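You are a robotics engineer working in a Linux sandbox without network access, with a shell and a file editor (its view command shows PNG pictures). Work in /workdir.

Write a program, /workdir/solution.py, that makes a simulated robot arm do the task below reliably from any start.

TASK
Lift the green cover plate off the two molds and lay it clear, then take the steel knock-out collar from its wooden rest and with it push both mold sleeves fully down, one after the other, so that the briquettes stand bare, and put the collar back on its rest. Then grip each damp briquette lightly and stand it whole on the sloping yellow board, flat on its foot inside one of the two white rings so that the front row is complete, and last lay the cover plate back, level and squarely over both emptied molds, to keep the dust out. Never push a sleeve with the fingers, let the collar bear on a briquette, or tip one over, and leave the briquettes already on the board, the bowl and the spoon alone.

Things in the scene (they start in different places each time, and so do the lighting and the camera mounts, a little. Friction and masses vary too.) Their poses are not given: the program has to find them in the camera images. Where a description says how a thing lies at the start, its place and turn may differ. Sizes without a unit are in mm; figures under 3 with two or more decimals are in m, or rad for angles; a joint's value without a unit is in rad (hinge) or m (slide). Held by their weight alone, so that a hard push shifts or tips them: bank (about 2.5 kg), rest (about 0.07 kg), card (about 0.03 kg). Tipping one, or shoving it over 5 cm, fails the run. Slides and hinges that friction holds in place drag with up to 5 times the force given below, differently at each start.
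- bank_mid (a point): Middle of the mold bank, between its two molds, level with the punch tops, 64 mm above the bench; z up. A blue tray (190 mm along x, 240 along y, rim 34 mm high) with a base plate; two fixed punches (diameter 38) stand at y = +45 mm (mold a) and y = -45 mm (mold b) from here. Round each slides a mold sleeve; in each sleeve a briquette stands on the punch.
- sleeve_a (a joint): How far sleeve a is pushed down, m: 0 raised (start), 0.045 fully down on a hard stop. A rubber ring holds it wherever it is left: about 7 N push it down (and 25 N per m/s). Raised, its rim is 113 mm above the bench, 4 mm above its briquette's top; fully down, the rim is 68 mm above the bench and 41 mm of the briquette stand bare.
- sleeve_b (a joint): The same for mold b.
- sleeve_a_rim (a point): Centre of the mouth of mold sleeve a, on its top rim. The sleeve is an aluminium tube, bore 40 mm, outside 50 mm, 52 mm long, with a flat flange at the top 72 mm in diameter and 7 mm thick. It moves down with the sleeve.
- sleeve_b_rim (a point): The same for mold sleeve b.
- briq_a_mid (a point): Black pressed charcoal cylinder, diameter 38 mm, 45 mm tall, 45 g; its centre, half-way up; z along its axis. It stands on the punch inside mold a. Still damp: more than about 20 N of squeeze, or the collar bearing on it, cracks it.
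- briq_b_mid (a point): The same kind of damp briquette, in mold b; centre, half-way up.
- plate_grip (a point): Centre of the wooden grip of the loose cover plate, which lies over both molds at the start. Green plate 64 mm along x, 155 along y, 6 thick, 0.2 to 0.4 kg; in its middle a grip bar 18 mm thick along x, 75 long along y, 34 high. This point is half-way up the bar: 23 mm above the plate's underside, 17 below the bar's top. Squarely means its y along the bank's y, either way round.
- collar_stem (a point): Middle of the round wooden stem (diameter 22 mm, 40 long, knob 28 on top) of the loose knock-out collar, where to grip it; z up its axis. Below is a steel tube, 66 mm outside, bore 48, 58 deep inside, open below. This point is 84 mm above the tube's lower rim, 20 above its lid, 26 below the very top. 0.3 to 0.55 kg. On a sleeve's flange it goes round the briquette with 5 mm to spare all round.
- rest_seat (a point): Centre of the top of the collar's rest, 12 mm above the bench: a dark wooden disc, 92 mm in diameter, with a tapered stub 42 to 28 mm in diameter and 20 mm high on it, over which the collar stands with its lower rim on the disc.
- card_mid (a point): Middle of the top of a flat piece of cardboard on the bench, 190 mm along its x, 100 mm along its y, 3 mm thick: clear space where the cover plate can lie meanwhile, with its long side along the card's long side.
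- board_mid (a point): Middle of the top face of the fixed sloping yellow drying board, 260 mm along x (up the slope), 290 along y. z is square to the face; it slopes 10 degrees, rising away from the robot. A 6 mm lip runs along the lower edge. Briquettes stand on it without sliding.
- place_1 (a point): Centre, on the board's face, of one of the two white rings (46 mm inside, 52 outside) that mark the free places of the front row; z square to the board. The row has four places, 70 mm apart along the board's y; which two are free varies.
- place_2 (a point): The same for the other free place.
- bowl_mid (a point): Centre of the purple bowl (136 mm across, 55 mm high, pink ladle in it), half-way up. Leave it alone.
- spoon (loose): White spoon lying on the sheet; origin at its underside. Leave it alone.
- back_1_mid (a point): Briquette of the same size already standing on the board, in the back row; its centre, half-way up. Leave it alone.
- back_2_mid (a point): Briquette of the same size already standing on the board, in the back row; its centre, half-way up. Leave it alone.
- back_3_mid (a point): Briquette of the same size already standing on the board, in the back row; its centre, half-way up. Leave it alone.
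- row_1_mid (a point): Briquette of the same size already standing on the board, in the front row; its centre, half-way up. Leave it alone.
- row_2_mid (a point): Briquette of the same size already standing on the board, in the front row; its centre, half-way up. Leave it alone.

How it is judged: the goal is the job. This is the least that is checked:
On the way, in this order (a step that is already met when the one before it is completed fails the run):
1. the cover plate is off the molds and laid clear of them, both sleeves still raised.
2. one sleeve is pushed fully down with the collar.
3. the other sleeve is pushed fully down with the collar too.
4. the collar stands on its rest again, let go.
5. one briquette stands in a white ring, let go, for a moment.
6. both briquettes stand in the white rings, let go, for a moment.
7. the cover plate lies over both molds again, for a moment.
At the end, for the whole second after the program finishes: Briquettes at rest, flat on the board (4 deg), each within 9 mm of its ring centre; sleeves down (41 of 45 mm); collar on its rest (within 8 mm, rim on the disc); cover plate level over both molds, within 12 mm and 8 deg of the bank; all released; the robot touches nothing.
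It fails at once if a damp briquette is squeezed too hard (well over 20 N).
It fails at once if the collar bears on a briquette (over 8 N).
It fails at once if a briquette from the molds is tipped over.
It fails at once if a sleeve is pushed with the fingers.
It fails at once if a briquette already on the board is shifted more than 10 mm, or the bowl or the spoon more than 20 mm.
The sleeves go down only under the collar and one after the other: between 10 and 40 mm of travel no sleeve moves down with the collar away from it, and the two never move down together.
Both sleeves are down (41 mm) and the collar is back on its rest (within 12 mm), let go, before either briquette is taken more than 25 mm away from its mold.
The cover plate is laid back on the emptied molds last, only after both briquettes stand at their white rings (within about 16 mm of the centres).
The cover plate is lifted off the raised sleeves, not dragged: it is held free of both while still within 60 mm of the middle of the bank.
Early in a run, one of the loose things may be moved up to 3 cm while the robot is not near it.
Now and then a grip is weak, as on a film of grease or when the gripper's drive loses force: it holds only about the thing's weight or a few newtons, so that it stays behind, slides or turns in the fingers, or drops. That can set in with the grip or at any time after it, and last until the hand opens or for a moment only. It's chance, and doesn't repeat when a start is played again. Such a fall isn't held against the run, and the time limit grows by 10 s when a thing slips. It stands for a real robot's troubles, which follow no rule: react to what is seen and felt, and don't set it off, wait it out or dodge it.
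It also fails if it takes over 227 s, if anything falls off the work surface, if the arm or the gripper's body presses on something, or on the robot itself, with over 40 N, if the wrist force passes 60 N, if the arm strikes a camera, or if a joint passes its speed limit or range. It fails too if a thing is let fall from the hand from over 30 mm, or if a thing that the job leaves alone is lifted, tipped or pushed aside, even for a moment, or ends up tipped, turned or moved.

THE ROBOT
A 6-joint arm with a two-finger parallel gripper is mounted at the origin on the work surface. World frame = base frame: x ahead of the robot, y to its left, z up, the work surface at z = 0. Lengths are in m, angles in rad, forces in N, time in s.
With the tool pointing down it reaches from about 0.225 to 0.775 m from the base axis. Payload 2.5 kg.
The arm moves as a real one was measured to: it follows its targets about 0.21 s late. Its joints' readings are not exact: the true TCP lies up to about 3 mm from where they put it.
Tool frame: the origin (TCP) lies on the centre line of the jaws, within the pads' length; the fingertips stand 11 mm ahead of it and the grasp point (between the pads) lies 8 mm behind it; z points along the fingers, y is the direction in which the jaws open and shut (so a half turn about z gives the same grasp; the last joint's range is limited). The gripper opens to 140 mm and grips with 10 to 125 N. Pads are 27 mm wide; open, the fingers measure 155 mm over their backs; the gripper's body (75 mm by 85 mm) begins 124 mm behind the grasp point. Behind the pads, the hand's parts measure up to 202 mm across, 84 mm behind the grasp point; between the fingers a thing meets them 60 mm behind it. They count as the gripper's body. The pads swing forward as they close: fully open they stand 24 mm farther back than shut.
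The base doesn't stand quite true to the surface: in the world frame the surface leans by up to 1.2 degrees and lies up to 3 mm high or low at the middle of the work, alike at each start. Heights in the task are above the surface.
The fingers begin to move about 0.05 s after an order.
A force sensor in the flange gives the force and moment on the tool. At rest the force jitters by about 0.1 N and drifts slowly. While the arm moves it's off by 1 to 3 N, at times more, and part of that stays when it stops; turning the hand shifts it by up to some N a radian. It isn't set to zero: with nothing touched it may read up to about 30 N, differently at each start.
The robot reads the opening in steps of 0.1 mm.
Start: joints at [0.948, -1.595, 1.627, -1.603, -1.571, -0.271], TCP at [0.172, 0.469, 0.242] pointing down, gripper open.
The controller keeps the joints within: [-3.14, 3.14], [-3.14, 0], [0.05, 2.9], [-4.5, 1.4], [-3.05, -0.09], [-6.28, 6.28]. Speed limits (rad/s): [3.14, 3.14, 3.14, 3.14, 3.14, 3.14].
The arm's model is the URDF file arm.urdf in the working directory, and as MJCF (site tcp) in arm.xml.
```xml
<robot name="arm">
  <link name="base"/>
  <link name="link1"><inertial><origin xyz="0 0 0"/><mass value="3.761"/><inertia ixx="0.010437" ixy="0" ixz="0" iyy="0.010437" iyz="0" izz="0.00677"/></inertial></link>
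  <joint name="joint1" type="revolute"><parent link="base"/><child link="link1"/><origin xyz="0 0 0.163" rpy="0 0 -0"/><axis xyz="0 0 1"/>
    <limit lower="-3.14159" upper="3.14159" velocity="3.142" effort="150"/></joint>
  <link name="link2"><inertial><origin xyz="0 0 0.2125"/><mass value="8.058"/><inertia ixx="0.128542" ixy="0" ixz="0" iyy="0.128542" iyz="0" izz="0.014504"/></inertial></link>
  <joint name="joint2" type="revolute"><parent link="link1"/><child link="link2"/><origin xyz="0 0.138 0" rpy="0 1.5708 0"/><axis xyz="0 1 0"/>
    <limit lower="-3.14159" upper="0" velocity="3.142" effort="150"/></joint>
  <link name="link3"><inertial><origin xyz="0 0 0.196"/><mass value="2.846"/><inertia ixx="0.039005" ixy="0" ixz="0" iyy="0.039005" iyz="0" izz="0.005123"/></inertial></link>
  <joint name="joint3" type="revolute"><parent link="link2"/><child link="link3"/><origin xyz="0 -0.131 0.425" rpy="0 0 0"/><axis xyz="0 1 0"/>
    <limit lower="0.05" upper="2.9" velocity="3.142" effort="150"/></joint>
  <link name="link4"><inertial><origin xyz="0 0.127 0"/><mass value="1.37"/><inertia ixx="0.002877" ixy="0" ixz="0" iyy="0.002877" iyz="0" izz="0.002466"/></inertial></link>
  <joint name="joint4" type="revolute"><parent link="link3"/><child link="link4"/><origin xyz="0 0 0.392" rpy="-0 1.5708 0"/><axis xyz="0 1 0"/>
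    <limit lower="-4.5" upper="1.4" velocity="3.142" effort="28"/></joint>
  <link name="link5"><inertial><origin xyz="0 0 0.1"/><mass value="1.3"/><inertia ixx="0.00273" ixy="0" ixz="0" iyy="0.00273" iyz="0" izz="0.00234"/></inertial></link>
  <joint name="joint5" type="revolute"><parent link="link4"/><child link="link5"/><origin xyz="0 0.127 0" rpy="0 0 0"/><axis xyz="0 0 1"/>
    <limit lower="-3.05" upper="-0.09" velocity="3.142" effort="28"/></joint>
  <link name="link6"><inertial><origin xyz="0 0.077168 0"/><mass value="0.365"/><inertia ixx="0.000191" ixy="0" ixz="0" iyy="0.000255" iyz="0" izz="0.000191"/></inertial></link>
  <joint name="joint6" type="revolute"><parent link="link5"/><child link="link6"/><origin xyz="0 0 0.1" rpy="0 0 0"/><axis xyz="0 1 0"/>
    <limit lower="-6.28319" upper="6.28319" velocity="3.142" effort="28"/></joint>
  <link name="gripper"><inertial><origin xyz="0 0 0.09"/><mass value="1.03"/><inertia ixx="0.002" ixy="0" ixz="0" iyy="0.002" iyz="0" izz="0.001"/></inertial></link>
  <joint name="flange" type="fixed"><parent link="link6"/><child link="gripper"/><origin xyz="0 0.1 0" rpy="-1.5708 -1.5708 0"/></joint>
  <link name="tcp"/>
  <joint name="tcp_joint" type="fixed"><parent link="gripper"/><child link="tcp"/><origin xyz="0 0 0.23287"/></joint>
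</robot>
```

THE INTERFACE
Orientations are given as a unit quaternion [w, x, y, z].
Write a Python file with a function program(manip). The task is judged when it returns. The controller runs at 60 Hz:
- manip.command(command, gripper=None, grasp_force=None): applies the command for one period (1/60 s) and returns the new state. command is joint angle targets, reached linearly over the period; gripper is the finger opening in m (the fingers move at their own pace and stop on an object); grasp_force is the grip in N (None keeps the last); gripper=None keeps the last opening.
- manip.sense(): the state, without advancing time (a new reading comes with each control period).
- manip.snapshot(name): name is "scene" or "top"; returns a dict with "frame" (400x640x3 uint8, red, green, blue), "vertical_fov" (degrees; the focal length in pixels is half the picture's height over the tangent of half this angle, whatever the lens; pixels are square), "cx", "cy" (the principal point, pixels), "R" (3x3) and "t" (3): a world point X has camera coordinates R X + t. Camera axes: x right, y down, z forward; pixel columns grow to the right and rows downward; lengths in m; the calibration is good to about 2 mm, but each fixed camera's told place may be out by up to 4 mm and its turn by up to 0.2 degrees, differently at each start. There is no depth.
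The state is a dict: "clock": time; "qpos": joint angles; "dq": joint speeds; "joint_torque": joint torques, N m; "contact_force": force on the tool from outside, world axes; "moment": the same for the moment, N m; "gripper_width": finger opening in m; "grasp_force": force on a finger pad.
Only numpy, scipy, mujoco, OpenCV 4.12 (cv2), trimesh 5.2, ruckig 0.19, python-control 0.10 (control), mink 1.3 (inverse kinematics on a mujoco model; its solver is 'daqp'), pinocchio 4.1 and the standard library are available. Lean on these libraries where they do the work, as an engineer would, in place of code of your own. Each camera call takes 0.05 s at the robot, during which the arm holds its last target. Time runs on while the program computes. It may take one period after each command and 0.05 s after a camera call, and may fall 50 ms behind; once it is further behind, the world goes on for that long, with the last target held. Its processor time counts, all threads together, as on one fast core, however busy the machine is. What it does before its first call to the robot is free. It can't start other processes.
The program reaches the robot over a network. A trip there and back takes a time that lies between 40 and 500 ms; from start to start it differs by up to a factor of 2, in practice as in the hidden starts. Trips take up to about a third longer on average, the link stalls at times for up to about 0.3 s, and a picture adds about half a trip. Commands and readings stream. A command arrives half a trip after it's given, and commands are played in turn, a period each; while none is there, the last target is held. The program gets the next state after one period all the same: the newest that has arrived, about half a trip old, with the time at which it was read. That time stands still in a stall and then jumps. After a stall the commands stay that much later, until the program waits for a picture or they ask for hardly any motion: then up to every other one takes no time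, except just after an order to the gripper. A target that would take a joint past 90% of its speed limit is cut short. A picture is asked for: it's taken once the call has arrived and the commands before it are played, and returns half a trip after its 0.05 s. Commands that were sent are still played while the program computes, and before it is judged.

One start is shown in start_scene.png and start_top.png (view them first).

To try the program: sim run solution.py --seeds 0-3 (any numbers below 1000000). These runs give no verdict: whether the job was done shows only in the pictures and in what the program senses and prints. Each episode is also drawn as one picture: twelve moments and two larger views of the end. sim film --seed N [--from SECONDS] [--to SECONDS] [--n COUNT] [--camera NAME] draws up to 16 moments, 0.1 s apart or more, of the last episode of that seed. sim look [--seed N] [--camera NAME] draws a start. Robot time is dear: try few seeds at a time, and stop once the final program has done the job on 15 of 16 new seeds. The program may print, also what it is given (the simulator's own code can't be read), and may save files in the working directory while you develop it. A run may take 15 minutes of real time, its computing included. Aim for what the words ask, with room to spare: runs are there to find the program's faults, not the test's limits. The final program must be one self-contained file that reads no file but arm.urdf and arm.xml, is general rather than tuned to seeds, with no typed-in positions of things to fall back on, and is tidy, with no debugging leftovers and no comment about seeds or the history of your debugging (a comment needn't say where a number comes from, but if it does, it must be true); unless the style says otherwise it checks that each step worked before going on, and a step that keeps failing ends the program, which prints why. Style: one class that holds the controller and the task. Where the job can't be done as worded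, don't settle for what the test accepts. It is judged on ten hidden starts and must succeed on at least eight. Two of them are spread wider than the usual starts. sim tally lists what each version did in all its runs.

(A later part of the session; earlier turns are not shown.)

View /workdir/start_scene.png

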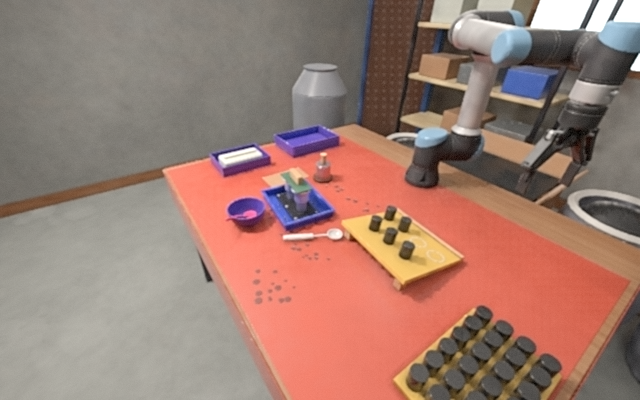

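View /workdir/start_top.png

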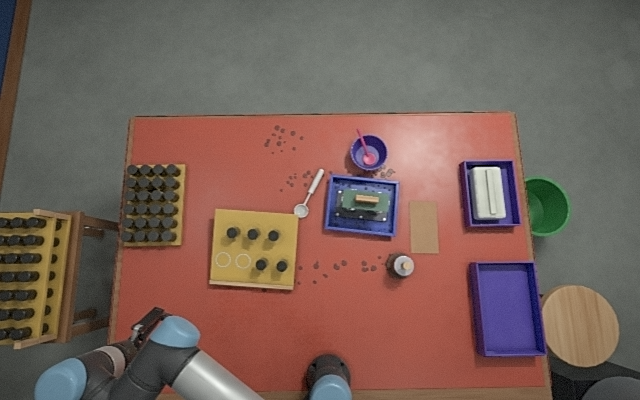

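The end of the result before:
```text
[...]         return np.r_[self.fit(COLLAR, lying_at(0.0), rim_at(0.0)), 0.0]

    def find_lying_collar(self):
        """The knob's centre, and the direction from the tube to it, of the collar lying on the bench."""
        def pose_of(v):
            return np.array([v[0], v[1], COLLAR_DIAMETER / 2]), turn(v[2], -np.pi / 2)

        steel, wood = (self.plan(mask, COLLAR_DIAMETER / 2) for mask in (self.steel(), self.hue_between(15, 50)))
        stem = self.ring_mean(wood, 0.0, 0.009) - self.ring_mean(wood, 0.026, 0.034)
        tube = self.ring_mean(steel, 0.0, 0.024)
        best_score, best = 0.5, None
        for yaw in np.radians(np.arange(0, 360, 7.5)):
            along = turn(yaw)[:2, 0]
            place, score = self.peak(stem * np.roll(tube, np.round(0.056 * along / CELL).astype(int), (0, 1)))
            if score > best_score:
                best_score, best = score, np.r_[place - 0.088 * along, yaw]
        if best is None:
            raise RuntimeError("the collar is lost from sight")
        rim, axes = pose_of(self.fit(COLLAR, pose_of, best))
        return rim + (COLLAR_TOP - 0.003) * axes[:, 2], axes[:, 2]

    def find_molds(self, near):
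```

```bash
cd /workdir && cat -n solution.py | sed -n 1,470p
```

```bash
cd /workdir && cat -n solution.py | sed -n 471,900p
```

```text
     1	"""Knock two charcoal briquettes out of their molds and stand them on the drying board.
     2	
     3	All poses are in the bench frame: z is the height above the work surface.  Things are found by a
     4	colour search in the top camera, then by fitting a rendering of their known shape to the picture.
     5	The camera is tied to the arm by standing the collar on a raised sleeve and looking at it there.
     6	Heights that matter are found by touch.
     7	"""
     8	from types import SimpleNamespace
     9	
    10	import cv2
    11	import mink
    12	import mujoco
    13	import numpy as np
    14	import ruckig
    15	from scipy.optimize import least_squares
    16	from scipy.spatial.transform import Rotation
    17	from scipy.special import ndtr
    18	
    19	DT = 1 / 60
    20	UP = np.array([0.0, 0.0, 1.0])
    21	TRIES = 5
    22	SEARCH_RADIUS = 0.11        # round the place where a thing left the hand
    23	
    24	# The work surface in the base frame, z = a + b x + c y, as probed with the fingertips.
    25	BENCH_PLANE = (-0.0045, 0.0114, -0.0054)
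    26	FINGERTIP = 0.011           # ahead of the TCP
    27	TRAVEL_HEIGHT = 0.245       # of the TCP: the empty hand clears even the collar on a raised sleeve
    28	CLEARANCE = 0.048           # under a carried thing: more than it can slide down in the fingers
    29	FAST, CARRY, NEAR, WARY, TOUCH = 0.40, 0.25, 0.08, 0.02, 0.003      # speeds, m/s
    30	# Grips, N.  Both are light enough that a thing set down too early just slides in the pads.
    31	LIGHT_GRIP, FIRM_GRIP = 10.0, 18.0
    32	
    33	PLATE_THICK, BAR_THICK, BAR_LENGTH = 0.006, 0.018, 0.075
    34	CARD_TOP, REST_TOP = 0.003, 0.012
    35	COLLAR_DIAMETER, COLLAR_LID, COLLAR_TOP, KNOB_DIAMETER = 0.066, 0.064, 0.110, 0.028
    36	RIM_RAISED, RIM_DOWN, PUNCH_TOP, MOLD_OFFSET = 0.113, 0.068, 0.064, 0.045
    37	BRIQUETTE_DIAMETER, BRIQUETTE_HEIGHT = 0.038, 0.045
    38	BOARD_SLOPE = np.radians(10)
    39	# The front row in the board's own frame; its distance from the middle is measured from pictures.
    40	FRONT_ROW = np.array([[-0.045, y, 0.0] for y in (0.105, 0.035, -0.035, -0.105)])
    41	
    42	# Height of the TCP above the underside of each thing when it is gripped.
    43	PLATE_GRASP = PLATE_THICK + 0.005 + FINGERTIP
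    44	COLLAR_GRASP = COLLAR_LID + 0.004 + FINGERTIP
    45	TUBE_GRASP = 0.040 + FINGERTIP
    46	BRIQUETTE_GRASP = 0.010 + FINGERTIP
    47	
    48	# Grid on which the bench is searched.
    49	CELL = 0.003
    50	GRID = np.stack(np.meshgrid(np.arange(0.12, 0.90, CELL), np.arange(-0.66, 0.66, CELL),
    51	                            indexing="ij"), -1)
    52	IN_REACH = np.abs(np.linalg.norm(GRID, axis=-1) - 0.52) < 0.31
    53	
    54	
    55	def box(size_x, size_y, bottom, top, x=0.0):
    56	    """An upright prism, as (outline, bottom, top)."""
    57	    corners = np.array([[1, 1], [-1, 1], [-1, -1], [1, -1]]) * [size_x / 2, size_y / 2]
    58	    return corners + [x, 0.0], bottom, top
    59	
    60	
    61	def disc(diameter, bottom, top, x=0.0, y=0.0):
    62	    """An upright cylinder, as (outline, bottom, top)."""
    63	    angles = np.arange(20) * np.pi / 10
    64	    return np.c_[np.cos(angles), np.sin(angles)] * diameter / 2 + [x, y], bottom, top
    65	
    66	
    67	# Shapes, listed from the bottom up.
    68	PLATE = [box(0.064, 0.155, 0.0, PLATE_THICK), box(BAR_THICK, BAR_LENGTH, PLATE_THICK, 0.040)]
    69	CARD = [box(0.190, 0.100, 0.0, 0.0)]
    70	REST = [disc(0.092, -REST_TOP, 0.0)]
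    71	COLLAR = [disc(COLLAR_DIAMETER, 0.0, COLLAR_LID), disc(0.022, COLLAR_LID, 0.104),
    72	          disc(KNOB_DIAMETER, 0.104, COLLAR_TOP)]
    73	BRIQUETTE = [disc(BRIQUETTE_DIAMETER, 0.0, BRIQUETTE_HEIGHT)]
    74	BOARD = [box(0.260, 0.290, -0.008, 0.0), box(0.008, 0.290, 0.0, 0.006, x=-0.126)]
    75	FLANGES = [disc(diameter, 0.0, 0.0, y=y) for diameter in (0.072, 0.040)
    76	           for y in (MOLD_OFFSET, -MOLD_OFFSET)]
    77	
    78	
    79	def turn(yaw, slope=0.0):
    80	    """A frame turned about the vertical, its x axis rising by `slope`."""
    81	    return Rotation.from_euler("ZY", [yaw, -slope]).as_matrix()
    82	
    83	
    84	def lying_at(height):
    85	    """Maps (x, y) or (x, y, yaw) to the pose of a thing that lies level at `height`."""
    86	    return lambda v: (np.array([v[0], v[1], height]), turn(v[2] if len(v) > 2 else 0.0))
    87	
    88	
    89	def apart(a, b):
    90	    """The horizontal distance between two points."""
    91	    return np.linalg.norm(a[:2] - b[:2])
    92	
    93	
    94	def on_arc(start, end, share):
    95	    """The point `share` of the way from `start` to `end`, swinging round the base, not past it."""
    96	    (radius, angle, height), (radius_to, angle_to, height_to) = (
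    97	        (np.hypot(x, y), np.arctan2(y, x), z) for x, y, z in (start, end))
    98	    radius, angle = radius + share * (radius_to - radius), angle + share * (angle_to - angle)
    99	    return np.array([radius * np.cos(angle), radius * np.sin(angle), height + share * (height_to - height)])
   100	
   101	
   102	class BriquetteJob:
   103	    """The arm's controller, the perception and the task.
   104	
   105	    An InterruptedError means that a grip failed: the step looks again and retries.
   106	    A RuntimeError ends the job."""
   107	
   108	    def __init__(self, manip):
   109	        cv2.setNumThreads(1)
   110	        self.manip = manip
   111	        model = mujoco.MjModel.from_xml_path("arm.xml")
   112	        self.commanded = mink.Configuration(model)
   113	        self.scratch = mink.Configuration(model)
   114	        self.ik_task = mink.FrameTask("tcp", "site", position_cost=1.0, orientation_cost=1.0)
   115	        self.ik_limits = [mink.ConfigurationLimit(model)]
   116	        height, slope_x, slope_y = BENCH_PLANE
   117	        self.bench_origin = height * UP
   118	        self.bench_axes = Rotation.from_rotvec([slope_y, -slope_x, 0.0]).as_matrix()
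   119	
   120	        self.camera_shift = np.zeros(3)     # correction of the top camera's place
   121	        self.calibrated = False
   122	        self.view = None                    # the latest top picture
   123	        self.plate = None                   # its position and axes, as last seen
   124	        self.bank = self.bank_axes = self.board = self.board_axes = self.rest = None
   125	        self.rim_heights, self.pushed = [RIM_RAISED, RIM_RAISED], [False, False]
   126	
   127	        self.state = manip.sense()
   128	        self.commanded.update(self.state["qpos"])
   129	        self.position, self.orientation = self.tcp_pose()
   130	        self.opening, self.grip_force = self.state["gripper_width"], FIRM_GRIP
   131	        self.forces = [self.state["contact_force"]]
   132	        self.held_width = None              # the opening while a thing is in the hand
   133	        self.left_at = None                 # where to look for the thing last handled
   134	
   135	    # ------------------------------------------------------------------ arm and gripper
   136	
   137	    def tcp_pose(self):
   138	        """The TCP's position and orientation according to the joint readings."""
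   139	        self.scratch.update(self.state["qpos"])
   140	        pose = self.scratch.get_transform_frame_to_world("tcp", "site")
   141	        return (self.bench_axes.T @ (pose.translation() - self.bench_origin),
   142	                self.bench_axes.T @ pose.rotation().as_matrix())
   143	
   144	    def solve_ik(self, configuration, position, orientation, iterations):
   145	        self.ik_task.set_target(mink.SE3.from_rotation_and_translation(
   146	            mink.SO3.from_matrix(self.bench_axes @ orientation),
   147	            self.bench_origin + self.bench_axes @ position))
   148	        for _ in range(iterations):
   149	            configuration.integrate_inplace(mink.solve_ik(
   150	                configuration, [self.ik_task], 1.0, "daqp", damping=1e-6, limits=self.ik_limits), 1.0)
   151	
   152	    def step(self):
   153	        """Sends the present target for one control period, and watches the thing in the hand."""
   154	        self.solve_ik(self.commanded, self.position, self.orientation, 2)
   155	        if np.linalg.norm(self.ik_task.compute_error(self.commanded)) > 0.003:
   156	            raise RuntimeError("a pose is out of the arm's reach")
   157	        self.state = self.manip.command(self.commanded.q, self.opening, self.grip_force)
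   158	        self.forces = self.forces[-29:] + [self.state["contact_force"]]
   159	        if self.held_width is not None:
   160	            self.left_at = np.r_[self.tcp_pose()[0][:2], 0.04]
   161	            if self.state["gripper_width"] < self.held_width - 0.004:
   162	                self.held_width = None
   163	                raise InterruptedError("it slid out of the fingers")
   164	
   165	    def wait(self, seconds):
   166	        for _ in range(round(seconds / DT)):
   167	            self.step()
   168	
   169	    def settle(self):
   170	        """Waits until the arm has caught up with its target."""
   171	        for _ in range(90):
   172	            self.step()
   173	            if np.abs(self.state["qpos"] - self.commanded.q).max() < 6e-4:
   174	                break
   175	        self.wait(0.1)
   176	
   177	    def push_back(self, samples=2):
   178	        """The force against the fingers' direction, sensor offset included."""
   179	        return -np.mean(self.forces[-samples:], axis=0) @ self.bench_axes @ self.orientation[:, 2]
   180	
   181	    def move(self, position, orientation=None, speed=FAST, until=None):
   182	        """Moves the TCP to a pose.  Returns True if `until()` cut the move short."""
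   183	        start, start_orientation = self.position, self.orientation
   184	        if orientation is None:
   185	            orientation = start_orientation
   186	        swing = Rotation.from_matrix(orientation @ start_orientation.T).as_rotvec()
   187	        length = max(np.linalg.norm(position - start), 0.22 * np.linalg.norm(swing), 1e-6)
   188	        request, profile = ruckig.InputParameter(1), ruckig.Trajectory(1)
   189	        request.target_position, request.max_velocity = [length], [speed]
   190	        request.max_acceleration, request.max_jerk = [1.0], [8.0]
   191	        ruckig.Ruckig(1).calculate(request, profile)
   192	        for time in np.arange(DT, profile.duration + DT, DT):
   193	            share = profile.at_time(min(time, profile.duration))[0][0] / length
   194	            self.position = on_arc(start, position, share)
   195	            self.orientation = Rotation.from_rotvec(share * swing).as_matrix() @ start_orientation
   196	            self.step()
   197	            if until is not None and until():
   198	                return True
   199	        return False
   200	
   201	    def rise(self):
   202	        if self.position[2] < TRAVEL_HEIGHT:
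   203	            self.move(np.r_[self.position[:2], TRAVEL_HEIGHT])
   204	
   205	    def reach(self, grasp, orientation, opening):
   206	        """Brings the empty hand to `grasp`: up, across, and in along the fingers."""
   207	        self.rise()
   208	        self.opening, self.left_at = opening, grasp
   209	        ready = grasp - 0.06 * orientation[:, 2]
   210	        self.move(np.r_[ready[:2], max(ready[2], TRAVEL_HEIGHT)], orientation)
   211	        self.move(ready)
   212	        self.move(grasp, speed=0.15)
   213	        self.settle()
   214	
   215	    def touch(self, distance, force, speed):
   216	        """Creeps ahead until the force has grown by `force`, and stops just there.
   217	
   218	        Returns False if nothing was met within `distance`."""
   219	        limit = self.push_back(6) + force
   220	        ahead = self.orientation[:, 2]
   221	        if not self.move(self.position + distance * ahead, speed=speed,
   222	                         until=lambda: self.push_back() > limit):
   223	            return False
   224	        self.position = self.position - ahead * ((self.position - self.tcp_pose()[0]) @ ahead + 2e-4)
   225	        self.wait(0.3)
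   226	        return True
   227	
   228	    def set_down(self, position, wary_speed=WARY, touch_speed=TOUCH, doubt=0.004):
   229	        """Lowers the held thing until it stands, expected with the TCP at `position` +- `doubt`.
   230	
   231	        The clearance above that is felt through too, since the thing may hang low."""
   232	        ahead = self.orientation[:, 2]
   233	        wary = np.clip((position - self.position) @ ahead - doubt, 0.0, CLEARANCE)
   234	        self.move(position - (doubt + wary) * ahead, speed=CARRY)
   235	        self.settle()
   236	        if self.touch(wary, 3.5, wary_speed):
   237	            self.move(self.position - 0.002 * ahead, speed=WARY)
   238	        loaded = self.push_back(6)
   239	        self.settle()
   240	        if self.push_back(6) < loaded + 2.5:
   241	            self.touch((position - self.position) @ ahead + doubt + 0.008, 1.5, touch_speed)
   242	
   243	    def lift(self, height, speed=CARRY):
   244	        """Lifts the held thing straight up.  If the grip is felt to weaken, puts it back instead."""
   245	        start = self.position
   246	        if (self.move(start + 0.012 * UP, speed=0.05, until=self.grip_weak)
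   247	                or self.move(np.r_[start[:2], height], speed=speed, until=self.grip_weak)):
   248	            self.set_down(start)
   249	            raise InterruptedError("the grip went weak")
   250	
   251	    @staticmethod
   252	    def hand_orientation(jaw_axis, normal=UP):
   253	        """Fingers against `normal`, jaws along `jaw_axis`, the way round that cannot wind up joint 6."""
   254	        jaw_axis = jaw_axis if jaw_axis[0] + jaw_axis[1] >= 0 else -jaw_axis
   255	        return np.column_stack([np.cross(jaw_axis, -normal), jaw_axis, -normal])
   256	
   257	    def ramp_jaws(self, opening, speed):
   258	        for self.opening in np.linspace(self.opening, opening,
   259	                                        int(abs(opening - self.opening) / speed / DT) + 2):
   260	            self.step()
   261	
   262	    def grip_weak(self):
   263	        return self.state["grasp_force"] < 0.8 * self.grip_force
   264	
   265	    def grip(self, width, force=FIRM_GRIP):
   266	        """Closes on a thing `width` wide and checks that it is held."""
   267	        self.grip_force = force
   268	        self.ramp_jaws(min(self.opening, width + 0.016), 0.15)
   269	        self.ramp_jaws(width - 0.012, 0.05)
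   270	        for _ in range(round(1.0 / DT)):
   271	            if not self.grip_weak():
   272	                break
   273	            self.step()
   274	        self.wait(0.25)
   275	        if abs(self.state["gripper_width"] - width) > 0.004 or self.grip_weak():
   276	            raise InterruptedError("the jaws did not take hold")
   277	        self.held_width = self.state["gripper_width"]
   278	
   279	    def grip_lightly(self, width):
   280	        """Like grip, but slowly, and the hand gives way to the pad that meets the thing first."""
   281	        self.grip_force = LIGHT_GRIP
   282	        self.ramp_jaws(width + 0.008, 0.06)
   283	        free, across = np.mean(self.forces[-6:], axis=0), self.orientation[:, 1]
   284	        for self.opening in np.linspace(self.opening, width - 0.004, round(1.4 / DT)):
   285	            side_force = (self.forces[-1] - free) @ self.bench_axes @ across
   286	            if abs(side_force) > 1.5:
   287	                self.position = self.position + np.clip(4e-4 * side_force, -0.002, 0.002) * DT * across
   288	            self.step()
   289	        self.grip(width, LIGHT_GRIP)
   290	
   291	    def release(self, spare=0.02):
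   292	        """Opens the jaws, gently at first, by `spare`."""
   293	        self.held_width = None
   294	        width = self.state["gripper_width"]
   295	        self.opening = max(self.opening, width - 0.002)
   296	        self.ramp_jaws(width + 0.006, 0.04)
   297	        self.ramp_jaws(width + spare, 0.15)
   298	        self.wait(0.2)
   299	
   300	    def withdraw(self):
   301	        """Lets go and backs out along the fingers."""
   302	        self.release()
   303	        if self.position[2] < TRAVEL_HEIGHT:
   304	            self.move(self.position - 0.05 * self.orientation[:, 2], speed=CARRY)
   305	
   306	    # ------------------------------------------------------------------ cameras
   307	
   308	    def picture(self, camera, frames=3):
   309	        """The mean of a few frames, with the projection from the bench frame."""
   310	        shots = [self.manip.snapshot(camera) for _ in range(frames)]
   311	        rgb = np.mean([shot["frame"] for shot in shots], axis=0, dtype=np.float32) / 255
   312	        shot = shots[0]
   313	        focal = rgb.shape[0] / 2 / np.tan(np.radians(shot["vertical_fov"]) / 2)
   314	        lens = np.array([[focal, 0, shot["cx"]], [0, focal, shot["cy"]], [0, 0, 1]])
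   315	        axes = shot["R"] @ self.bench_axes
   316	        eye = -axes.T @ (shot["t"] + shot["R"] @ self.bench_origin)
   317	        if camera == "top":
   318	            eye = eye + self.camera_shift
   319	        return SimpleNamespace(
   320	            eye=eye, matrix=lens @ axes, rgb=rgb, hsv=cv2.cvtColor(rgb, cv2.COLOR_RGB2HSV),
   321	            ycc=cv2.GaussianBlur(cv2.cvtColor(rgb, cv2.COLOR_RGB2YCrCb), (0, 0), 0.6))
   322	
   323	    @staticmethod
   324	    def project(view, points):
   325	        rays = (points - view.eye) @ view.matrix.T
   326	        return rays[..., :2] / rays[..., 2:]
   327	
   328	    def arm_hides(self, position, spots):
   329	        """Whether the arm, its TCP at `position`, would hide any (point, radius) from the top."""
   330	        self.scratch.update(self.commanded.q)
   331	        for share in np.linspace(0.125, 1.0, 8):
   332	            self.solve_ik(self.scratch, on_arc(self.position, position, share), self.orientation, 1)
   333	        joints = np.vstack([self.scratch.data.xpos[2:], position])
   334	        links = np.linspace(joints[:-1], joints[1:], 8).reshape(-1, 3)
   335	        eye = self.view.eye
   336	        for point, radius in spots:
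   337	            scale = (eye[2] - point[2]) / (eye[2] - links[:, 2])
   338	            shadows = eye + (links - eye) * scale[:, None]
   339	            if np.any(np.linalg.norm(shadows - point, axis=1) < radius + 0.085 * scale):
   340	                return True
   341	        return False
   342	
   343	    def look(self, *spots, then=None):
   344	        """Takes a top picture with the (point, radius) spots in view, on the way to point `then`."""
   345	        self.rise()
   346	        then = self.position if then is None else then
   347	        stands = [self.position] + [
   348	            np.array([reach * np.cos(angle), reach * np.sin(angle), self.position[2]])
   349	            for reach in (0.30, 0.45) for angle in np.radians(np.arange(-75, 76, 15))]
   350	        stands.sort(key=lambda s: np.linalg.norm(s - self.position) + 2 * np.linalg.norm(s - then))
   351	        stand = next((s for s in stands if not self.arm_hides(s, spots)), None)
   352	        if stand is None:
   353	            raise RuntimeError("the arm cannot get out of the camera's way")
   354	        self.move(stand)
   355	        self.wait(0.35)
   356	        self.view = self.picture("top")
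   357	        self.step()
   358	
   359	    # ------------------------------------------------------------------ finding things
   360	
   361	    def sample(self, view, image, points):
   362	        """The values of `image`, which belongs to `view`, at a 2-D array of points in space."""
   363	        pixels = self.project(view, points).astype(np.float32)
   364	        return cv2.remap(image.astype(np.float32), pixels, None, cv2.INTER_LINEAR)
   365	
   366	    def plan(self, image, height):
   367	        """`image`, of the top view, resampled on the search grid at `height`."""
   368	        return self.sample(self.view, image, np.dstack([GRID, np.full(GRID.shape[:2], height)]))
   369	
   370	    def along_ray(self, point, height):
   371	        """The point at `height` that the top camera sees in line with `point`."""
   372	        eye = self.view.eye
   373	        return eye + (point - eye) * (eye[2] - height) / (eye[2] - point[2])
   374	
   375	    @staticmethod
   376	    def greenness(view):
   377	        red, green, blue = np.moveaxis(view.rgb, -1, 0)
   378	        return green - (red + blue) / 2
   379	
   380	    def hue_between(self, low, high):
   381	        hue, saturation, _ = np.moveaxis(self.view.hsv, -1, 0)
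   382	        return (hue > low) & (hue < high) & (saturation > 0.15)
   383	
   384	    @staticmethod
   385	    def ring_mean(plan, inner, outer):
   386	        """At each cell, the mean of `plan` over a ring around it."""
   387	        reach = int(outer / CELL) + 1
   388	        radius = np.hypot(*np.mgrid[-reach:reach + 1, -reach:reach + 1]) * CELL
   389	        ring = ((radius >= inner) & (radius < outer)).astype(np.float32)
   390	        return cv2.filter2D(plan, -1, ring / ring.sum())
   391	
   392	    @staticmethod
   393	    def peak(score, near=None, within=None):
   394	        """The place and value of the best score `within` this of `near`, or else within reach."""
   395	        allowed = IN_REACH if near is None else np.linalg.norm(GRID - near[:2], axis=-1) < within
   396	        score = np.where(allowed, score, -np.inf)
   397	        cell = np.unravel_index(score.argmax(), score.shape)
   398	        return GRID[cell], score[cell]
   399	
   400	    @staticmethod
   401	    def rectangle_contrast(plan, size, yaw, border_weight=1.0):
   402	        """At each cell, the mean of `plan` in a turned rectangle minus the mean along its border."""
   403	        border = 0.012
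   404	        reach = int(np.hypot(size[0] / 2 + border, size[1] / 2 + border) / CELL) + 1
   405	        offsets = np.dstack(np.mgrid[-reach:reach + 1, -reach:reach + 1]) * CELL
   406	        outside = (np.abs(offsets @ turn(yaw)[:2, :2]) - np.array(size) / 2).max(-1)
   407	        body, edge = outside < 0, (outside >= 0) & (outside < border)
   408	        return cv2.filter2D(plan, -1, (body / body.sum() - border_weight * edge / edge.sum()).astype(np.float32))
   409	
   410	    def search_turned(self, score_at, least, name):
   411	        """The (x, y, yaw) with the best score, `score_at(yaw)` being a plan of scores."""
   412	        yaws = np.radians(np.arange(-90, 90, 7.5))
   413	        places, scores = zip(*(self.peak(score_at(yaw)) for yaw in yaws))
   414	        best = np.argmax(scores)
   415	        if scores[best] < least:
   416	            raise RuntimeError(f"the {name} is not to be seen")
   417	        return np.r_[places[best], yaws[best]]
   418	
   419	    def outlines(self, view, shape, position, axes):
   420	        """Convex image polygons in painting order: each solid's silhouette, then its top."""
   421	        polygons = []
   422	        for outline, bottom, top in shape:
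   423	            upper, lower = (self.project(view, np.insert(outline, 2, z, axis=1) @ axes.T + position)
   424	                            for z in (top, bottom))
   425	            polygons += [np.vstack([upper, lower]), upper] if top > bottom else [upper]
   426	        return [p[cv2.convexHull(p.astype(np.float32), returnPoints=False)[:, 0]] for p in polygons]
   427	
   428	    @staticmethod
   429	    def coverage(polygons, corner, size):
   430	        """The share of each pixel in a window that shows the background and each polygon."""
   431	        layers = np.zeros((len(polygons) + 1, size[1], size[0]))
   432	        layers[0] = 1.0
   433	        for index in range(len(polygons), 0, -1):
   434	            points = polygons[index - 1] - corner
   435	            edges = np.roll(points, -1, axis=0) - points
   436	            normals = edges[:, ::-1] * [1, -1] / (np.linalg.norm(edges, axis=1)[:, None] + 1e-12)
   437	            (u0, v0), (u1, v1) = np.clip([points.min(0) - 3, points.max(0) + 4], 0, size).astype(int)
   438	            pixels = np.stack(np.meshgrid(np.arange(u0, u1), np.arange(v0, v1)), -1)
   439	            outside = (pixels @ normals.T - (normals * points).sum(1)).max(-1)
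   440	            layers[index, v0:v1, u0:u1] = ndtr(-outside / 0.65) * layers[0, v0:v1, u0:u1]
   441	            layers[0] -= layers[index]
   442	        return layers
   443	
   444	    def window(self, view, polygons, margin):
   445	        """The pixels within `margin` of the polygons, with smooth weights for ten sectors."""
   446	        points = np.vstack(polygons)
   447	        corner = np.maximum(points.min(0) - margin - 5, 0).astype(int)
   448	        end = np.minimum(points.max(0) + margin + 6, view.ycc.shape[1::-1]).astype(int)
   449	        background = self.coverage(polygons, corner, end - corner)[0] > 0.5
   450	        mask = cv2.distanceTransform(background.astype(np.uint8), cv2.DIST_L2, 5) <= margin
   451	        rows, columns = ((c - c.mean()) / c.std() for c in np.nonzero(mask))
   452	        sectors = np.exp(8 * np.cos(np.arctan2(rows, columns)[:, None] - np.arange(10) * np.pi / 5))
   453	        colours = view.ycc[corner[1]:end[1], corner[0]:end[0]][mask].astype(float)
   454	        return SimpleNamespace(view=view, corner=corner, size=end - corner, mask=mask,
   455	                               sectors=sectors / sectors.sum(1, keepdims=True),
   456	                               colours=colours - colours.mean(0))
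   457	
   458	    def mismatch(self, window, polygons, shaded):
   459	        """Picture minus rendering, each face in the colour that suits it best.
   460	
   461	        The `shaded` layers (0 is the background) may change colour from sector to sector."""
   462	        sharp = self.coverage(polygons, window.corner, window.size)
   463	        soft = np.array([cv2.GaussianBlur(layer, (0, 0), 1.3) for layer in sharp])
   464	        errors = []
   465	        for layers, seen in ((sharp, window.colours[:, :1]), (soft, 1.5 * window.colours[:, 1:])):
   466	            basis = layers[:, window.mask].T
   467	            basis = np.hstack([basis] + [basis[:, [k]] * window.sectors for k in shaded])
   468	            paint = np.linalg.solve(basis.T @ basis + 0.01 * np.eye(basis.shape[1]), basis.T @ seen)
   469	            errors.append((seen - basis @ paint).ravel())
   470	        return np.concatenate(errors)
```

```text
   471	
   472	    def fit(self, shape, pose_of, guess, shaded=(0,), margin=3, views=None, beneath=None):
   473	        """Refines the parameters `guess` of `pose_of` until the rendered shape matches the views.
   474	
   475	        `beneath` is a (shape, position, axes) that is known to lie under it."""
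   476	        def polygons(view, v):
   477	            return (self.outlines(view, *beneath) if beneath else []) + self.outlines(view, shape, *pose_of(v))
   478	
   479	        for _ in range(2):
   480	            windows = [self.window(view, self.outlines(view, shape, *pose_of(guess)), margin)
   481	                       for view in views or [self.view]]
   482	            guess = least_squares(
   483	                lambda v: np.concatenate([self.mismatch(w, polygons(w.view, v), shaded) for w in windows]),
   484	                guess, loss="soft_l1", f_scale=0.03, x_scale="jac", max_nfev=12, ftol=1e-3, xtol=None).x
   485	        return guess
   486	
   487	    def find_plate(self, height):
   488	        """The pose of the middle of the plate's underside, known to lie level at `height`."""
   489	        green = self.plan(self.greenness(self.view), height + PLATE_THICK)
   490	        warmth = self.plan(self.view.rgb[..., 0] - self.view.rgb[..., 2], height + 0.03)
   491	        guess = self.search_turned(
   492	            lambda yaw: np.minimum(self.rectangle_contrast(green, (0.064, 0.155), yaw),
   493	                                   0.5 * self.rectangle_contrast(warmth, (BAR_THICK, BAR_LENGTH), yaw)),
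   494	            0.013, "cover plate, grip up,")
   495	        return lying_at(height)(self.fit(PLATE, lying_at(height), guess, shaded=(0, 2, 3)))
   496	
   497	    def find_fallen_plate(self):
   498	        """The pose of a plate that left the hand: where it lay before, or at any height and slant."""
   499	        def pose_of(v):
   500	            return v[:3], Rotation.from_euler("ZXY", v[3:]).as_matrix()
   501	
   502	        before, before_axes = self.plate
   503	        middle, axes = self.find_plate(before[2])
   504	        if before_axes[2, 2] > 0.999 and apart(middle, before) < 0.012:
   505	            return middle, axes
   506	        side = self.picture("scene")
   507	        middles = np.array([self.along_ray(middle, z) for z in np.arange(0.0, 0.13, 0.004)])
   508	        face = np.mgrid[-0.028:0.029:0.008, -0.07:0.071:0.01, 0.006:0.007].reshape(3, -1).T @ axes.T
   509	        share = self.sample(side, self.greenness(side), middles[:, None] + face).mean(1)
   510	        guess = np.r_[middles[share.argmax()], np.arctan2(axes[1, 0], axes[0, 0]), 0.0, 0.0]
   511	        for _ in range(2):
   512	            guess = self.fit(PLATE, pose_of, guess, shaded=(0, 2), margin=4, views=[self.view, side])
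   513	        middle, axes = pose_of(guess)
   514	        bar = middle + np.outer(np.linspace(-0.025, 0.025, 9), axes[:, 1]) + 0.028 * axes[:, 2]
   515	        if axes[2, 2] < 0.7 or self.sample(self.view, self.hue_between(15, 50), bar[None]).mean() < 0.6:
   516	            raise RuntimeError("the cover plate has fallen over")
   517	        support = min([CARD_TOP] + self.rim_heights, key=lambda height: abs(height - middle[2]))
   518	        if axes[2, 2] > np.cos(np.radians(7)) and abs(support - middle[2]) < 0.012:
   519	            return self.find_plate(support)
   520	        middle[2] = max(middle[2], np.abs(axes[2, :2]) @ (0.032, 0.0775))      # not below the bench
   521	        return middle + 0.005 * axes[:, 2], axes        # errs on the safe side for the fingertips
   522	
   523	    def find_card(self):
   524	        brown = self.plan(self.hue_between(18, 42), CARD_TOP)
   525	        guess = self.search_turned(lambda yaw: self.rectangle_contrast(brown, (0.190, 0.100), yaw), 0.35, "card")
   526	        return lying_at(CARD_TOP)(self.fit(CARD, lying_at(CARD_TOP), guess))
   527	
   528	    def molds(self):
   529	        """The centres of the two sleeves' rims."""
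   530	        return [self.bank + side * MOLD_OFFSET * self.bank_axes[:, 1] + height * UP
   531	                for side, height in zip((1, -1), self.rim_heights)]
   532	
   533	    def check_out_of_tray(self, point):
   534	        if np.all(np.abs((point[:2] - self.bank[:2]) @ self.bank_axes[:2, :2]) < (0.095, 0.120)):
   535	            raise RuntimeError("the collar has fallen into the tray, too close to the sleeves to grip")
   536	
   537	    def steel(self):
   538	        """Mask of what is grey in the top view, the cover plate left out."""
   539	        mask = (self.view.hsv[..., 1] < 0.25).astype(np.uint8)
   540	        for polygon in self.outlines(self.view, PLATE, *self.plate):
   541	            cv2.fillConvexPoly(mask, np.round(polygon).astype(np.int32), 0)
   542	        return mask
   543	
   544	    def standing_collar_score(self):
   545	        """A plan of how well a collar at the rest's height would fit: a wooden knob on a grey disc."""
   546	        red, green, blue = np.moveaxis(self.view.rgb, -1, 0)
   547	        tests = []
   548	        for tint, wood in ((red - blue, 0.16), (green - blue, 0.08)):
   549	            plan = self.plan(tint / (red + 0.1) / wood, REST_TOP + COLLAR_TOP)
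   550	            middle = self.ring_mean(plan, 0.0, 0.010)
   551	            tests += [middle, 1.5 * (middle - np.maximum(self.ring_mean(plan, 0.020, 0.026), 0))]
   552	        knob = np.clip(np.min(tests, axis=0), 0, 1)
   553	        lid = self.ring_mean(self.plan(self.steel(), REST_TOP + COLLAR_LID), 0.018, 0.030)
   554	        board_near = self.ring_mean(self.plan(self.hue_between(38, 65), REST_TOP + COLLAR_LID), 0.035, 0.06)
   555	        return knob * lid * np.clip(1 - 4 * board_near, 0, 1)
   556	
   557	    def find_collar_on_rest(self):
   558	        """The centre of the collar's lower rim: over a dark disc, the red sheet showing round it."""
   559	        red, green, blue = np.moveaxis(self.view.rgb, -1, 0)
   560	        sheet = self.plan(red - green > np.maximum(0.1 * red, 1.5 * (green - blue)), 0.0)
   561	        value = self.plan(self.view.hsv[..., 2], REST_TOP)
   562	        darker = 1 - self.ring_mean(value, 0.034, 0.044) / (self.ring_mean(value, 0.050, 0.065) + 0.01)
   563	        guess, score = self.peak(self.standing_collar_score() * np.clip(darker / 0.2, 0, 1)
   564	                                 * np.minimum(self.ring_mean(sheet, 0.055, 0.09) / 0.6, 1))
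   565	        if score < 0.12:
   566	            raise RuntimeError("the collar is not to be seen on its rest")
   567	        return np.r_[self.fit(REST + COLLAR, lying_at(REST_TOP), guess), REST_TOP]
   568	
   569	    def find_collar(self):
   570	        """The centre of the lower rim of the collar just handled, or None if it does not stand."""
   571	        scores = self.standing_collar_score()
   572	        for within, least in ((0.05, 0.35), (0.25, 0.7)):
   573	            place, score = self.peak(scores, self.left_at, within)
   574	            if score > least:
   575	                break
   576	        else:
   577	            return None
   578	
   579	        def rim_at(height):
   580	            return self.along_ray(np.r_[place, REST_TOP + COLLAR_LID], height + COLLAR_LID)[:2]
   581	
   582	        for mold in sorted(self.molds(), key=lambda mold: -mold[2]):
   583	            if apart(rim_at(mold[2]), mold) < 0.046:
   584	                flanges = (FLANGES, self.bank + mold[2] * UP, self.bank_axes)
   585	                return np.r_[self.fit(COLLAR, lying_at(mold[2]), rim_at(mold[2]), beneath=flanges), mold[2]]
   586	        if apart(place, self.rest) < 0.046:
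   587	            return np.r_[self.fit(REST + COLLAR, lying_at(REST_TOP), place), REST_TOP]
   588	        self.check_out_of_tray(rim_at(0.0))
   589	        return np.r_[self.fit(COLLAR, lying_at(0.0), rim_at(0.0)), 0.0]
   590	
   591	    def find_lying_collar(self):
   592	        """The knob's centre, and the direction from the tube to it, of the collar lying on the bench."""
   593	        def pose_of(v):
   594	            return np.array([v[0], v[1], COLLAR_DIAMETER / 2]), turn(v[2], -np.pi / 2)
   595	
   596	        steel, wood = (self.plan(mask, COLLAR_DIAMETER / 2) for mask in (self.steel(), self.hue_between(15, 50)))
   597	        stem = self.ring_mean(wood, 0.0, 0.009) - self.ring_mean(wood, 0.026, 0.034)
   598	        tube = self.ring_mean(steel, 0.0, 0.024)
   599	        best_score, best = 0.5, None
   600	        for yaw in np.radians(np.arange(0, 360, 7.5)):
   601	            along = turn(yaw)[:2, 0]
   602	            place, score = self.peak(stem * np.roll(tube, np.round(0.056 * along / CELL).astype(int), (0, 1)))
   603	            if score > best_score:
   604	                best_score, best = score, np.r_[place - 0.088 * along, yaw]
   605	        if best is None:
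   606	            raise RuntimeError("the collar is lost from sight")
   607	        rim, axes = pose_of(self.fit(COLLAR, pose_of, best))
   608	        return rim + (COLLAR_TOP - 0.003) * axes[:, 2], axes[:, 2]
   609	
   610	    def find_molds(self, near):
   611	        """The bank's pose on the bench, from the two bright flanges of the raised sleeves."""
   612	        light = self.plan(self.view.rgb.min(-1), RIM_RAISED)
   613	        flange = self.ring_mean(light, 0.022, 0.034)
   614	        score = flange - np.maximum(self.ring_mean(light, 0.0, 0.017), self.ring_mean(light, 0.039, 0.048))
   615	        first, _ = self.peak(score, near, 0.10)
   616	        spaced = np.abs(np.linalg.norm(GRID - first, axis=-1) - 2 * MOLD_OFFSET) < 0.008
   617	        second, contrast = self.peak(np.where(spaced, score, -np.inf))
   618	        if contrast < 0.05:
   619	            raise RuntimeError("the two raised sleeves are not to be seen")
   620	        along = (first - second) * np.sign(first[1] - second[1])
   621	        guess = np.r_[(first + second) / 2, np.arctan2(-along[0], along[1])]
   622	        return lying_at(0.0)(self.fit(FLANGES, lying_at(RIM_RAISED), guess))
   623	
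   624	    def find_board(self):
   625	        """The board's pose: its height from both cameras, the rest from the top one."""
   626	        def pose_of(v):
   627	            return v[:3], turn(v[3], BOARD_SLOPE)
   628	
   629	        rise = 0.260 * np.sin(BOARD_SLOPE)
   630	        yellow = self.plan(self.hue_between(27, 65), rise)
   631	        x, y, yaw = self.search_turned(lambda yaw: self.rectangle_contrast(yellow, (0.256, 0.290), yaw, 0.5),
   632	                                       0.35, "board")
   633	        pose = self.fit(BOARD, pose_of, [x, y, rise, yaw], shaded=(0, 2), margin=5,
   634	                        views=[self.view, self.picture("scene")])
   635	        x, y, yaw = self.fit(BOARD, lambda v: pose_of(np.insert(v, 2, pose[2])), np.delete(pose, 2),
   636	                             shaded=(0, 2))
   637	        middle, axes = pose_of(np.array([x, y, pose[2], yaw]))
   638	        row = middle + FRONT_ROW @ axes.T
   639	        red, _, blue = self.sample(self.view, self.view.rgb, (row + 0.035 * axes[:, 2])[None])[0].T
   640	        taken = np.sort(np.argsort(red - blue)[:2])         # charcoal is grey, the board yellow
   641	        middle = middle + np.mean([self.fit_briquette(row[i], axes) - row[i] for i in taken], axis=0)
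   642	        return middle, axes, taken
   643	
   644	    def fit_briquette(self, foot, axes):
   645	        """The foot of a briquette that stands close to `foot` on a face with these axes."""
   646	        def pose_of(v):
   647	            return foot + axes[:, :2] @ v, axes
   648	
   649	        return pose_of(self.fit(BRIQUETTE, pose_of, [0.0, 0.0]))[0]
   650	
   651	    def find_briquette(self, near, axes, contrast):
   652	        """The foot of a briquette within 2 cm of `near`, darker than its ground by `contrast`, or None."""
   653	        spot = near + 0.035 * axes[:, 2]
   654	        value = self.plan(self.view.hsv[..., 2], spot[2])
   655	        grey = self.plan(self.view.hsv[..., 1] < 0.35, spot[2])
   656	        darker = 1 - self.ring_mean(value, 0.0, 0.016) / (self.ring_mean(value, 0.024, 0.033) + 0.01)
   657	        place, score = self.peak(darker * self.ring_mean(grey, 0.0, 0.012), spot, 0.02)
   658	        if score < contrast:
   659	            return None
   660	        return self.fit_briquette(near + axes[:, :2] @ ((place - spot[:2]) @ axes[:2, :2]), axes)
   661	
   662	    # ------------------------------------------------------------------ the cover plate
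   663	
   664	    def collar_in_way(self, plate, axes):
   665	        """Whether jaws across the plate's bar would come too close to the collar."""
   666	        across, along, _ = np.abs((self.rest - plate) @ axes)
   667	        return across < 0.095 and along < min(0.06, across)
   668	
   669	    def carry_plate(self, plate, axes, goal, goal_axes):
   670	        """Takes the plate by its bar and lays it at `goal`."""
   671	        side, width = (1, BAR_LENGTH) if self.collar_in_way(plate, axes) else (0, BAR_THICK)
   672	        self.reach(plate + PLATE_GRASP * axes[:, 2], self.hand_orientation(axes[:, side], axes[:, 2]),
   673	                   width + 0.028)
   674	        self.grip(width)
   675	        height = RIM_RAISED + CLEARANCE + PLATE_GRASP
   676	        self.lift(height + 0.08 * np.hypot(*axes[:2, 2]))
   677	        self.move(np.r_[goal[:2], self.position[2]], self.hand_orientation(goal_axes[:, side]), CARRY)
   678	        self.set_down(goal + PLATE_GRASP * UP)
   679	
   680	    def lay_plate(self, goal, goal_axes, tolerance, where):
   681	        """Lays the plate at `goal` to within `tolerance`, a (distance, angle)."""
   682	        plate, _ = self.plate
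   683	        self.look((plate, 0.12), then=plate)
   684	        plate, axes = self.plate = self.find_plate(plate[2])
   685	        for _ in range(TRIES):
   686	            try:
   687	                self.carry_plate(plate, axes, goal, goal_axes)
   688	                laid = abs(self.position[2] - PLATE_GRASP - goal[2]) < 0.007
   689	            except InterruptedError as trouble:
   690	                print(f"Cover plate: {trouble}.")
   691	                laid = False
   692	            self.withdraw()
   693	            self.look((self.left_at, 0.11 if laid else SEARCH_RADIUS + 0.05))
   694	            plate, axes = self.plate = self.find_plate(goal[2]) if laid else self.find_fallen_plate()
   695	            distance, angle = apart(plate, goal), np.arcsin(min(abs(axes[:, 0] @ goal_axes[:, 1]), 1.0))
   696	            if np.isclose(plate[2], goal[2]) and distance < tolerance[0] and angle < tolerance[1]:
   697	                print(f"The cover plate lies {where}, {distance * 1000:.1f} mm and {np.degrees(angle):.1f} deg off.")
   698	                return
   699	        raise RuntimeError(f"the cover plate could not be laid {where}")
   700	
   701	    # ------------------------------------------------------------------ the collar
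   702	
   703	    def take_collar(self, rim, centre):
   704	        """Grips the collar's stem, if asked after centring its tube with two grips at right angles."""
   705	        orientation = self.hand_orientation(turn(np.radians(-40))[:, 0])
   706	        if centre:
   707	            self.reach(rim + TUBE_GRASP * UP, self.hand_orientation(turn(np.radians(50))[:, 0]), 0.092)
   708	            self.grip(COLLAR_DIAMETER)
   709	            self.release(0.024)
   710	            self.move(self.position, orientation)
   711	            self.wait(0.2)
   712	            self.grip(COLLAR_DIAMETER)
   713	            self.release(0.008)
   714	            self.move(rim + COLLAR_GRASP * UP, speed=NEAR)
   715	            self.settle()
   716	        else:
   717	            self.reach(rim + COLLAR_GRASP * UP, orientation, 0.055)
   718	        self.grip(KNOB_DIAMETER)
   719	
   720	    def carry_collar(self, rim, wary_speed=WARY):
   721	        """Carries the held collar over the molds and lowers it onto `rim`."""
   722	        height = RIM_RAISED + CLEARANCE + COLLAR_GRASP
   723	        self.lift(height, 0.12)
   724	        self.settle()
   725	        self.move(np.r_[rim[:2], height], speed=CARRY)
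   726	        self.set_down(rim + COLLAR_GRASP * UP, wary_speed)
   727	
   728	    def calibrate(self):
   729	        """Stands the centred collar on a raised sleeve, which bears its weight, and looks at it.
   730	
   731	        The offset between where it was put and where it is seen corrects the camera."""
   732	        rim = self.molds()[0]
   733	        self.carry_collar(rim, wary_speed=0.01)
   734	        self.withdraw()
   735	        self.look((rim, 0.10))
   736	        seen = self.find_collar()
   737	        if seen is None or np.linalg.norm(rim - seen) > 0.014:
   738	            raise InterruptedError("it does not stand where it was put")
   739	        shift = rim - seen
   740	        self.camera_shift, self.calibrated = shift, True
   741	        self.bank, self.board = self.bank + shift, self.board + shift
   742	        self.take_collar(rim, centre=False)
   743	
   744	    def push_sleeve(self, index):
   745	        """Pushes a sleeve onto its stop with the held collar."""
   746	        rim = self.molds()[index]
   747	        self.carry_collar(rim)
   748	        top, free = self.position[2], self.push_back(6)
   749	        if top > rim[2] + COLLAR_GRASP + 0.012:
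   750	            raise InterruptedError("it has slid down in the fingers")
   751	        nominal = RIM_DOWN + COLLAR_GRASP
   752	        bottom = np.r_[rim[:2], max(nominal, top - (rim[2] - RIM_DOWN))]
   753	        try:
   754	            stopped = self.move(bottom + 0.004 * UP, speed=0.015, until=lambda: self.push_back() > free + 42)
   755	            if not stopped:
   756	                self.move(bottom + 0.002 * UP, speed=TOUCH)
   757	                limit = self.push_back(12) + 5.0
   758	                stopped = self.move(np.r_[rim[:2], nominal - 0.007], speed=0.001,
   759	                                    until=lambda: self.push_back() > limit)
   760	        finally:
   761	            self.position = np.r_[rim[:2], self.tcp_pose()[0][2] + 0.0005]
   762	            self.rim_heights[index] = max(RIM_DOWN, rim[2] - (top - self.position[2]))
   763	        if not stopped or self.position[2] > bottom[2] + 0.0025:
   764	            raise InterruptedError("the sleeve did not reach its stop")
   765	        self.rim_heights[index] = RIM_DOWN
   766	        self.pushed[index] = True
   767	        print(f"Sleeve {'ab'[index]} is on its stop after {(top - self.position[2]) * 1000:.1f} mm.")
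   768	
   769	    def use_collar(self):
   770	        """Does what is left to do with the held collar, and lowers it onto its rest."""
   771	        if not self.calibrated:
   772	            self.calibrate()
   773	        for index in (0, 1):
   774	            if not self.pushed[index]:
   775	                self.push_sleeve(index)
   776	        self.carry_collar(self.rest)
   777	
   778	    def right_collar(self):
   779	        """Lifts the lying collar by its knob, so that it swings upright, and stands it on the bench."""
   780	        knob, along = self.find_lying_collar()
   781	        tube = knob - 0.075 * along
   782	        self.check_out_of_tray(knob)
   783	        self.check_out_of_tray(tube)
   784	        self.reach(knob - 0.004 * UP, self.hand_orientation(np.cross(UP, along)), 0.05)
   785	        self.grip(KNOB_DIAMETER, LIGHT_GRIP)
   786	        standing = np.r_[tube[:2], COLLAR_TOP - 0.007]
   787	        self.move(np.r_[knob[:2] - 0.03 * along[:2], standing[2] + 0.015], speed=NEAR)
   788	        self.move(standing + 0.03 * UP, speed=NEAR)
   789	        self.set_down(standing)
   790	
   791	    def knock_out(self, near):
   792	        """Pushes both sleeves of the bank near `near` down and returns the collar to its rest."""
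   793	        self.look((self.rest, 0.09), (near, 0.11), then=self.rest)
   794	        collar = self.rest = self.find_collar_on_rest()
   795	        self.bank, self.bank_axes = self.find_molds(near)
   796	        for _ in range(TRIES):
   797	            try:
   798	                if collar is None:
   799	                    self.right_collar()
   800	                else:
   801	                    self.take_collar(collar, centre=collar[2] < RIM_DOWN or not self.calibrated)
   802	                    self.use_collar()
   803	            except InterruptedError as trouble:
   804	                print(f"Collar: {trouble}.")
   805	            self.withdraw()
   806	            self.look((self.left_at, SEARCH_RADIUS))
   807	            collar = self.find_collar()
   808	            if collar is not None and all(self.pushed) and apart(collar, self.rest) < 0.008:
   809	                print(f"The collar is on its rest, {apart(collar, self.rest) * 1000:.1f} mm off.")
   810	                return
   811	            if collar is not None and not self.calibrated and apart(collar, self.rest) < 0.012:
   812	                self.rest = collar
   813	        raise RuntimeError("the sleeves could not be knocked out and the collar put back")
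   814	
   815	    # ------------------------------------------------------------------ the briquettes
   816	
   817	    def carry_briquette(self, foot, axes, place):
   818	        """Takes the briquette at `foot` and stands it on `place` on the board."""
   819	        normal = self.board_axes[:, 2]
   820	        self.reach(foot + BRIQUETTE_GRASP * axes[:, 2], self.hand_orientation(axes[:, 0], axes[:, 2]), 0.062)
   821	        self.grip_lightly(BRIQUETTE_DIAMETER)
   822	        height = PUNCH_TOP + BRIQUETTE_HEIGHT + CLEARANCE + BRIQUETTE_GRASP
   823	        self.lift(height)
   824	        self.move(place + normal * (height - place[2]) / normal[2],
   825	                  self.hand_orientation(self.board_axes[:, 0], normal), CARRY)
   826	        self.set_down(place + BRIQUETTE_GRASP * normal, touch_speed=0.002, doubt=0.007)
   827	
   828	    def stand_briquette(self, punch, place):
   829	        """Moves the briquette from `punch` into the ring at `place` and checks it there."""
   830	        foot, axes = punch, self.bank_axes
   831	        for _ in range(TRIES):
   832	            try:
   833	                self.carry_briquette(foot, axes, place)
   834	            except InterruptedError as trouble:
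   835	                print(f"Briquette: {trouble}.")
   836	            self.withdraw()
   837	            self.look((place, 0.06), (self.left_at, 0.06), then=self.bank)
   838	            foot, axes = self.find_briquette(place, self.board_axes, 0.15), self.board_axes
   839	            if foot is None:
   840	                self.look((punch, 0.06))
   841	                foot, axes = self.find_briquette(punch, self.bank_axes, 0.3), self.bank_axes
   842	                if foot is None:
   843	                    raise RuntimeError("a briquette has fallen and stands neither at its mold nor at its ring")
   844	                foot = punch if apart(foot, punch) < 0.005 else np.r_[foot[:2], RIM_DOWN]
   845	            elif apart(foot, place) < 0.0065:
   846	                print(f"A briquette stands in its ring, {apart(foot, place) * 1000:.1f} mm off.")
   847	                return
   848	        raise RuntimeError("a briquette could not be stood in its ring")
   849	
   850	    def stand_briquettes(self, taken):
   851	        """Fills the front row, starting with the mold nearer the board and the farther ring."""
   852	        places = self.board + np.delete(FRONT_ROW, taken, axis=0) @ self.board_axes.T
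   853	        for mold, place in zip(sorted(self.molds(), key=lambda mold: apart(mold, self.board)),
   854	                               sorted(places, key=lambda place: -apart(place, self.bank))):
   855	            self.stand_briquette(np.r_[mold[:2], PUNCH_TOP], place)
   856	
   857	    # ------------------------------------------------------------------ the job
   858	
   859	    def run(self):
   860	        self.view = self.picture("top")
   861	        over_molds, _ = self.plate = self.find_plate(RIM_RAISED)
   862	        card, card_axes = self.find_card()
   863	        self.rest = self.find_collar_on_rest()
   864	        self.board, self.board_axes, taken = self.find_board()
   865	
   866	        self.lay_plate(card, card_axes @ turn(np.pi / 2), (0.02, np.radians(12)), "on the card")
   867	        self.knock_out(over_molds)
   868	        self.stand_briquettes(taken)
   869	        self.lay_plate(self.bank + RIM_DOWN * UP, self.bank_axes, (0.006, np.radians(4)), "over the molds")
   870	
   871	
   872	def program(manip):
   873	    try:
   874	        BriquetteJob(manip).run()
   875	        print("Job done.")
   876	    except RuntimeError as reason:
   877	        print(f"Stopped: {reason}.")
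```

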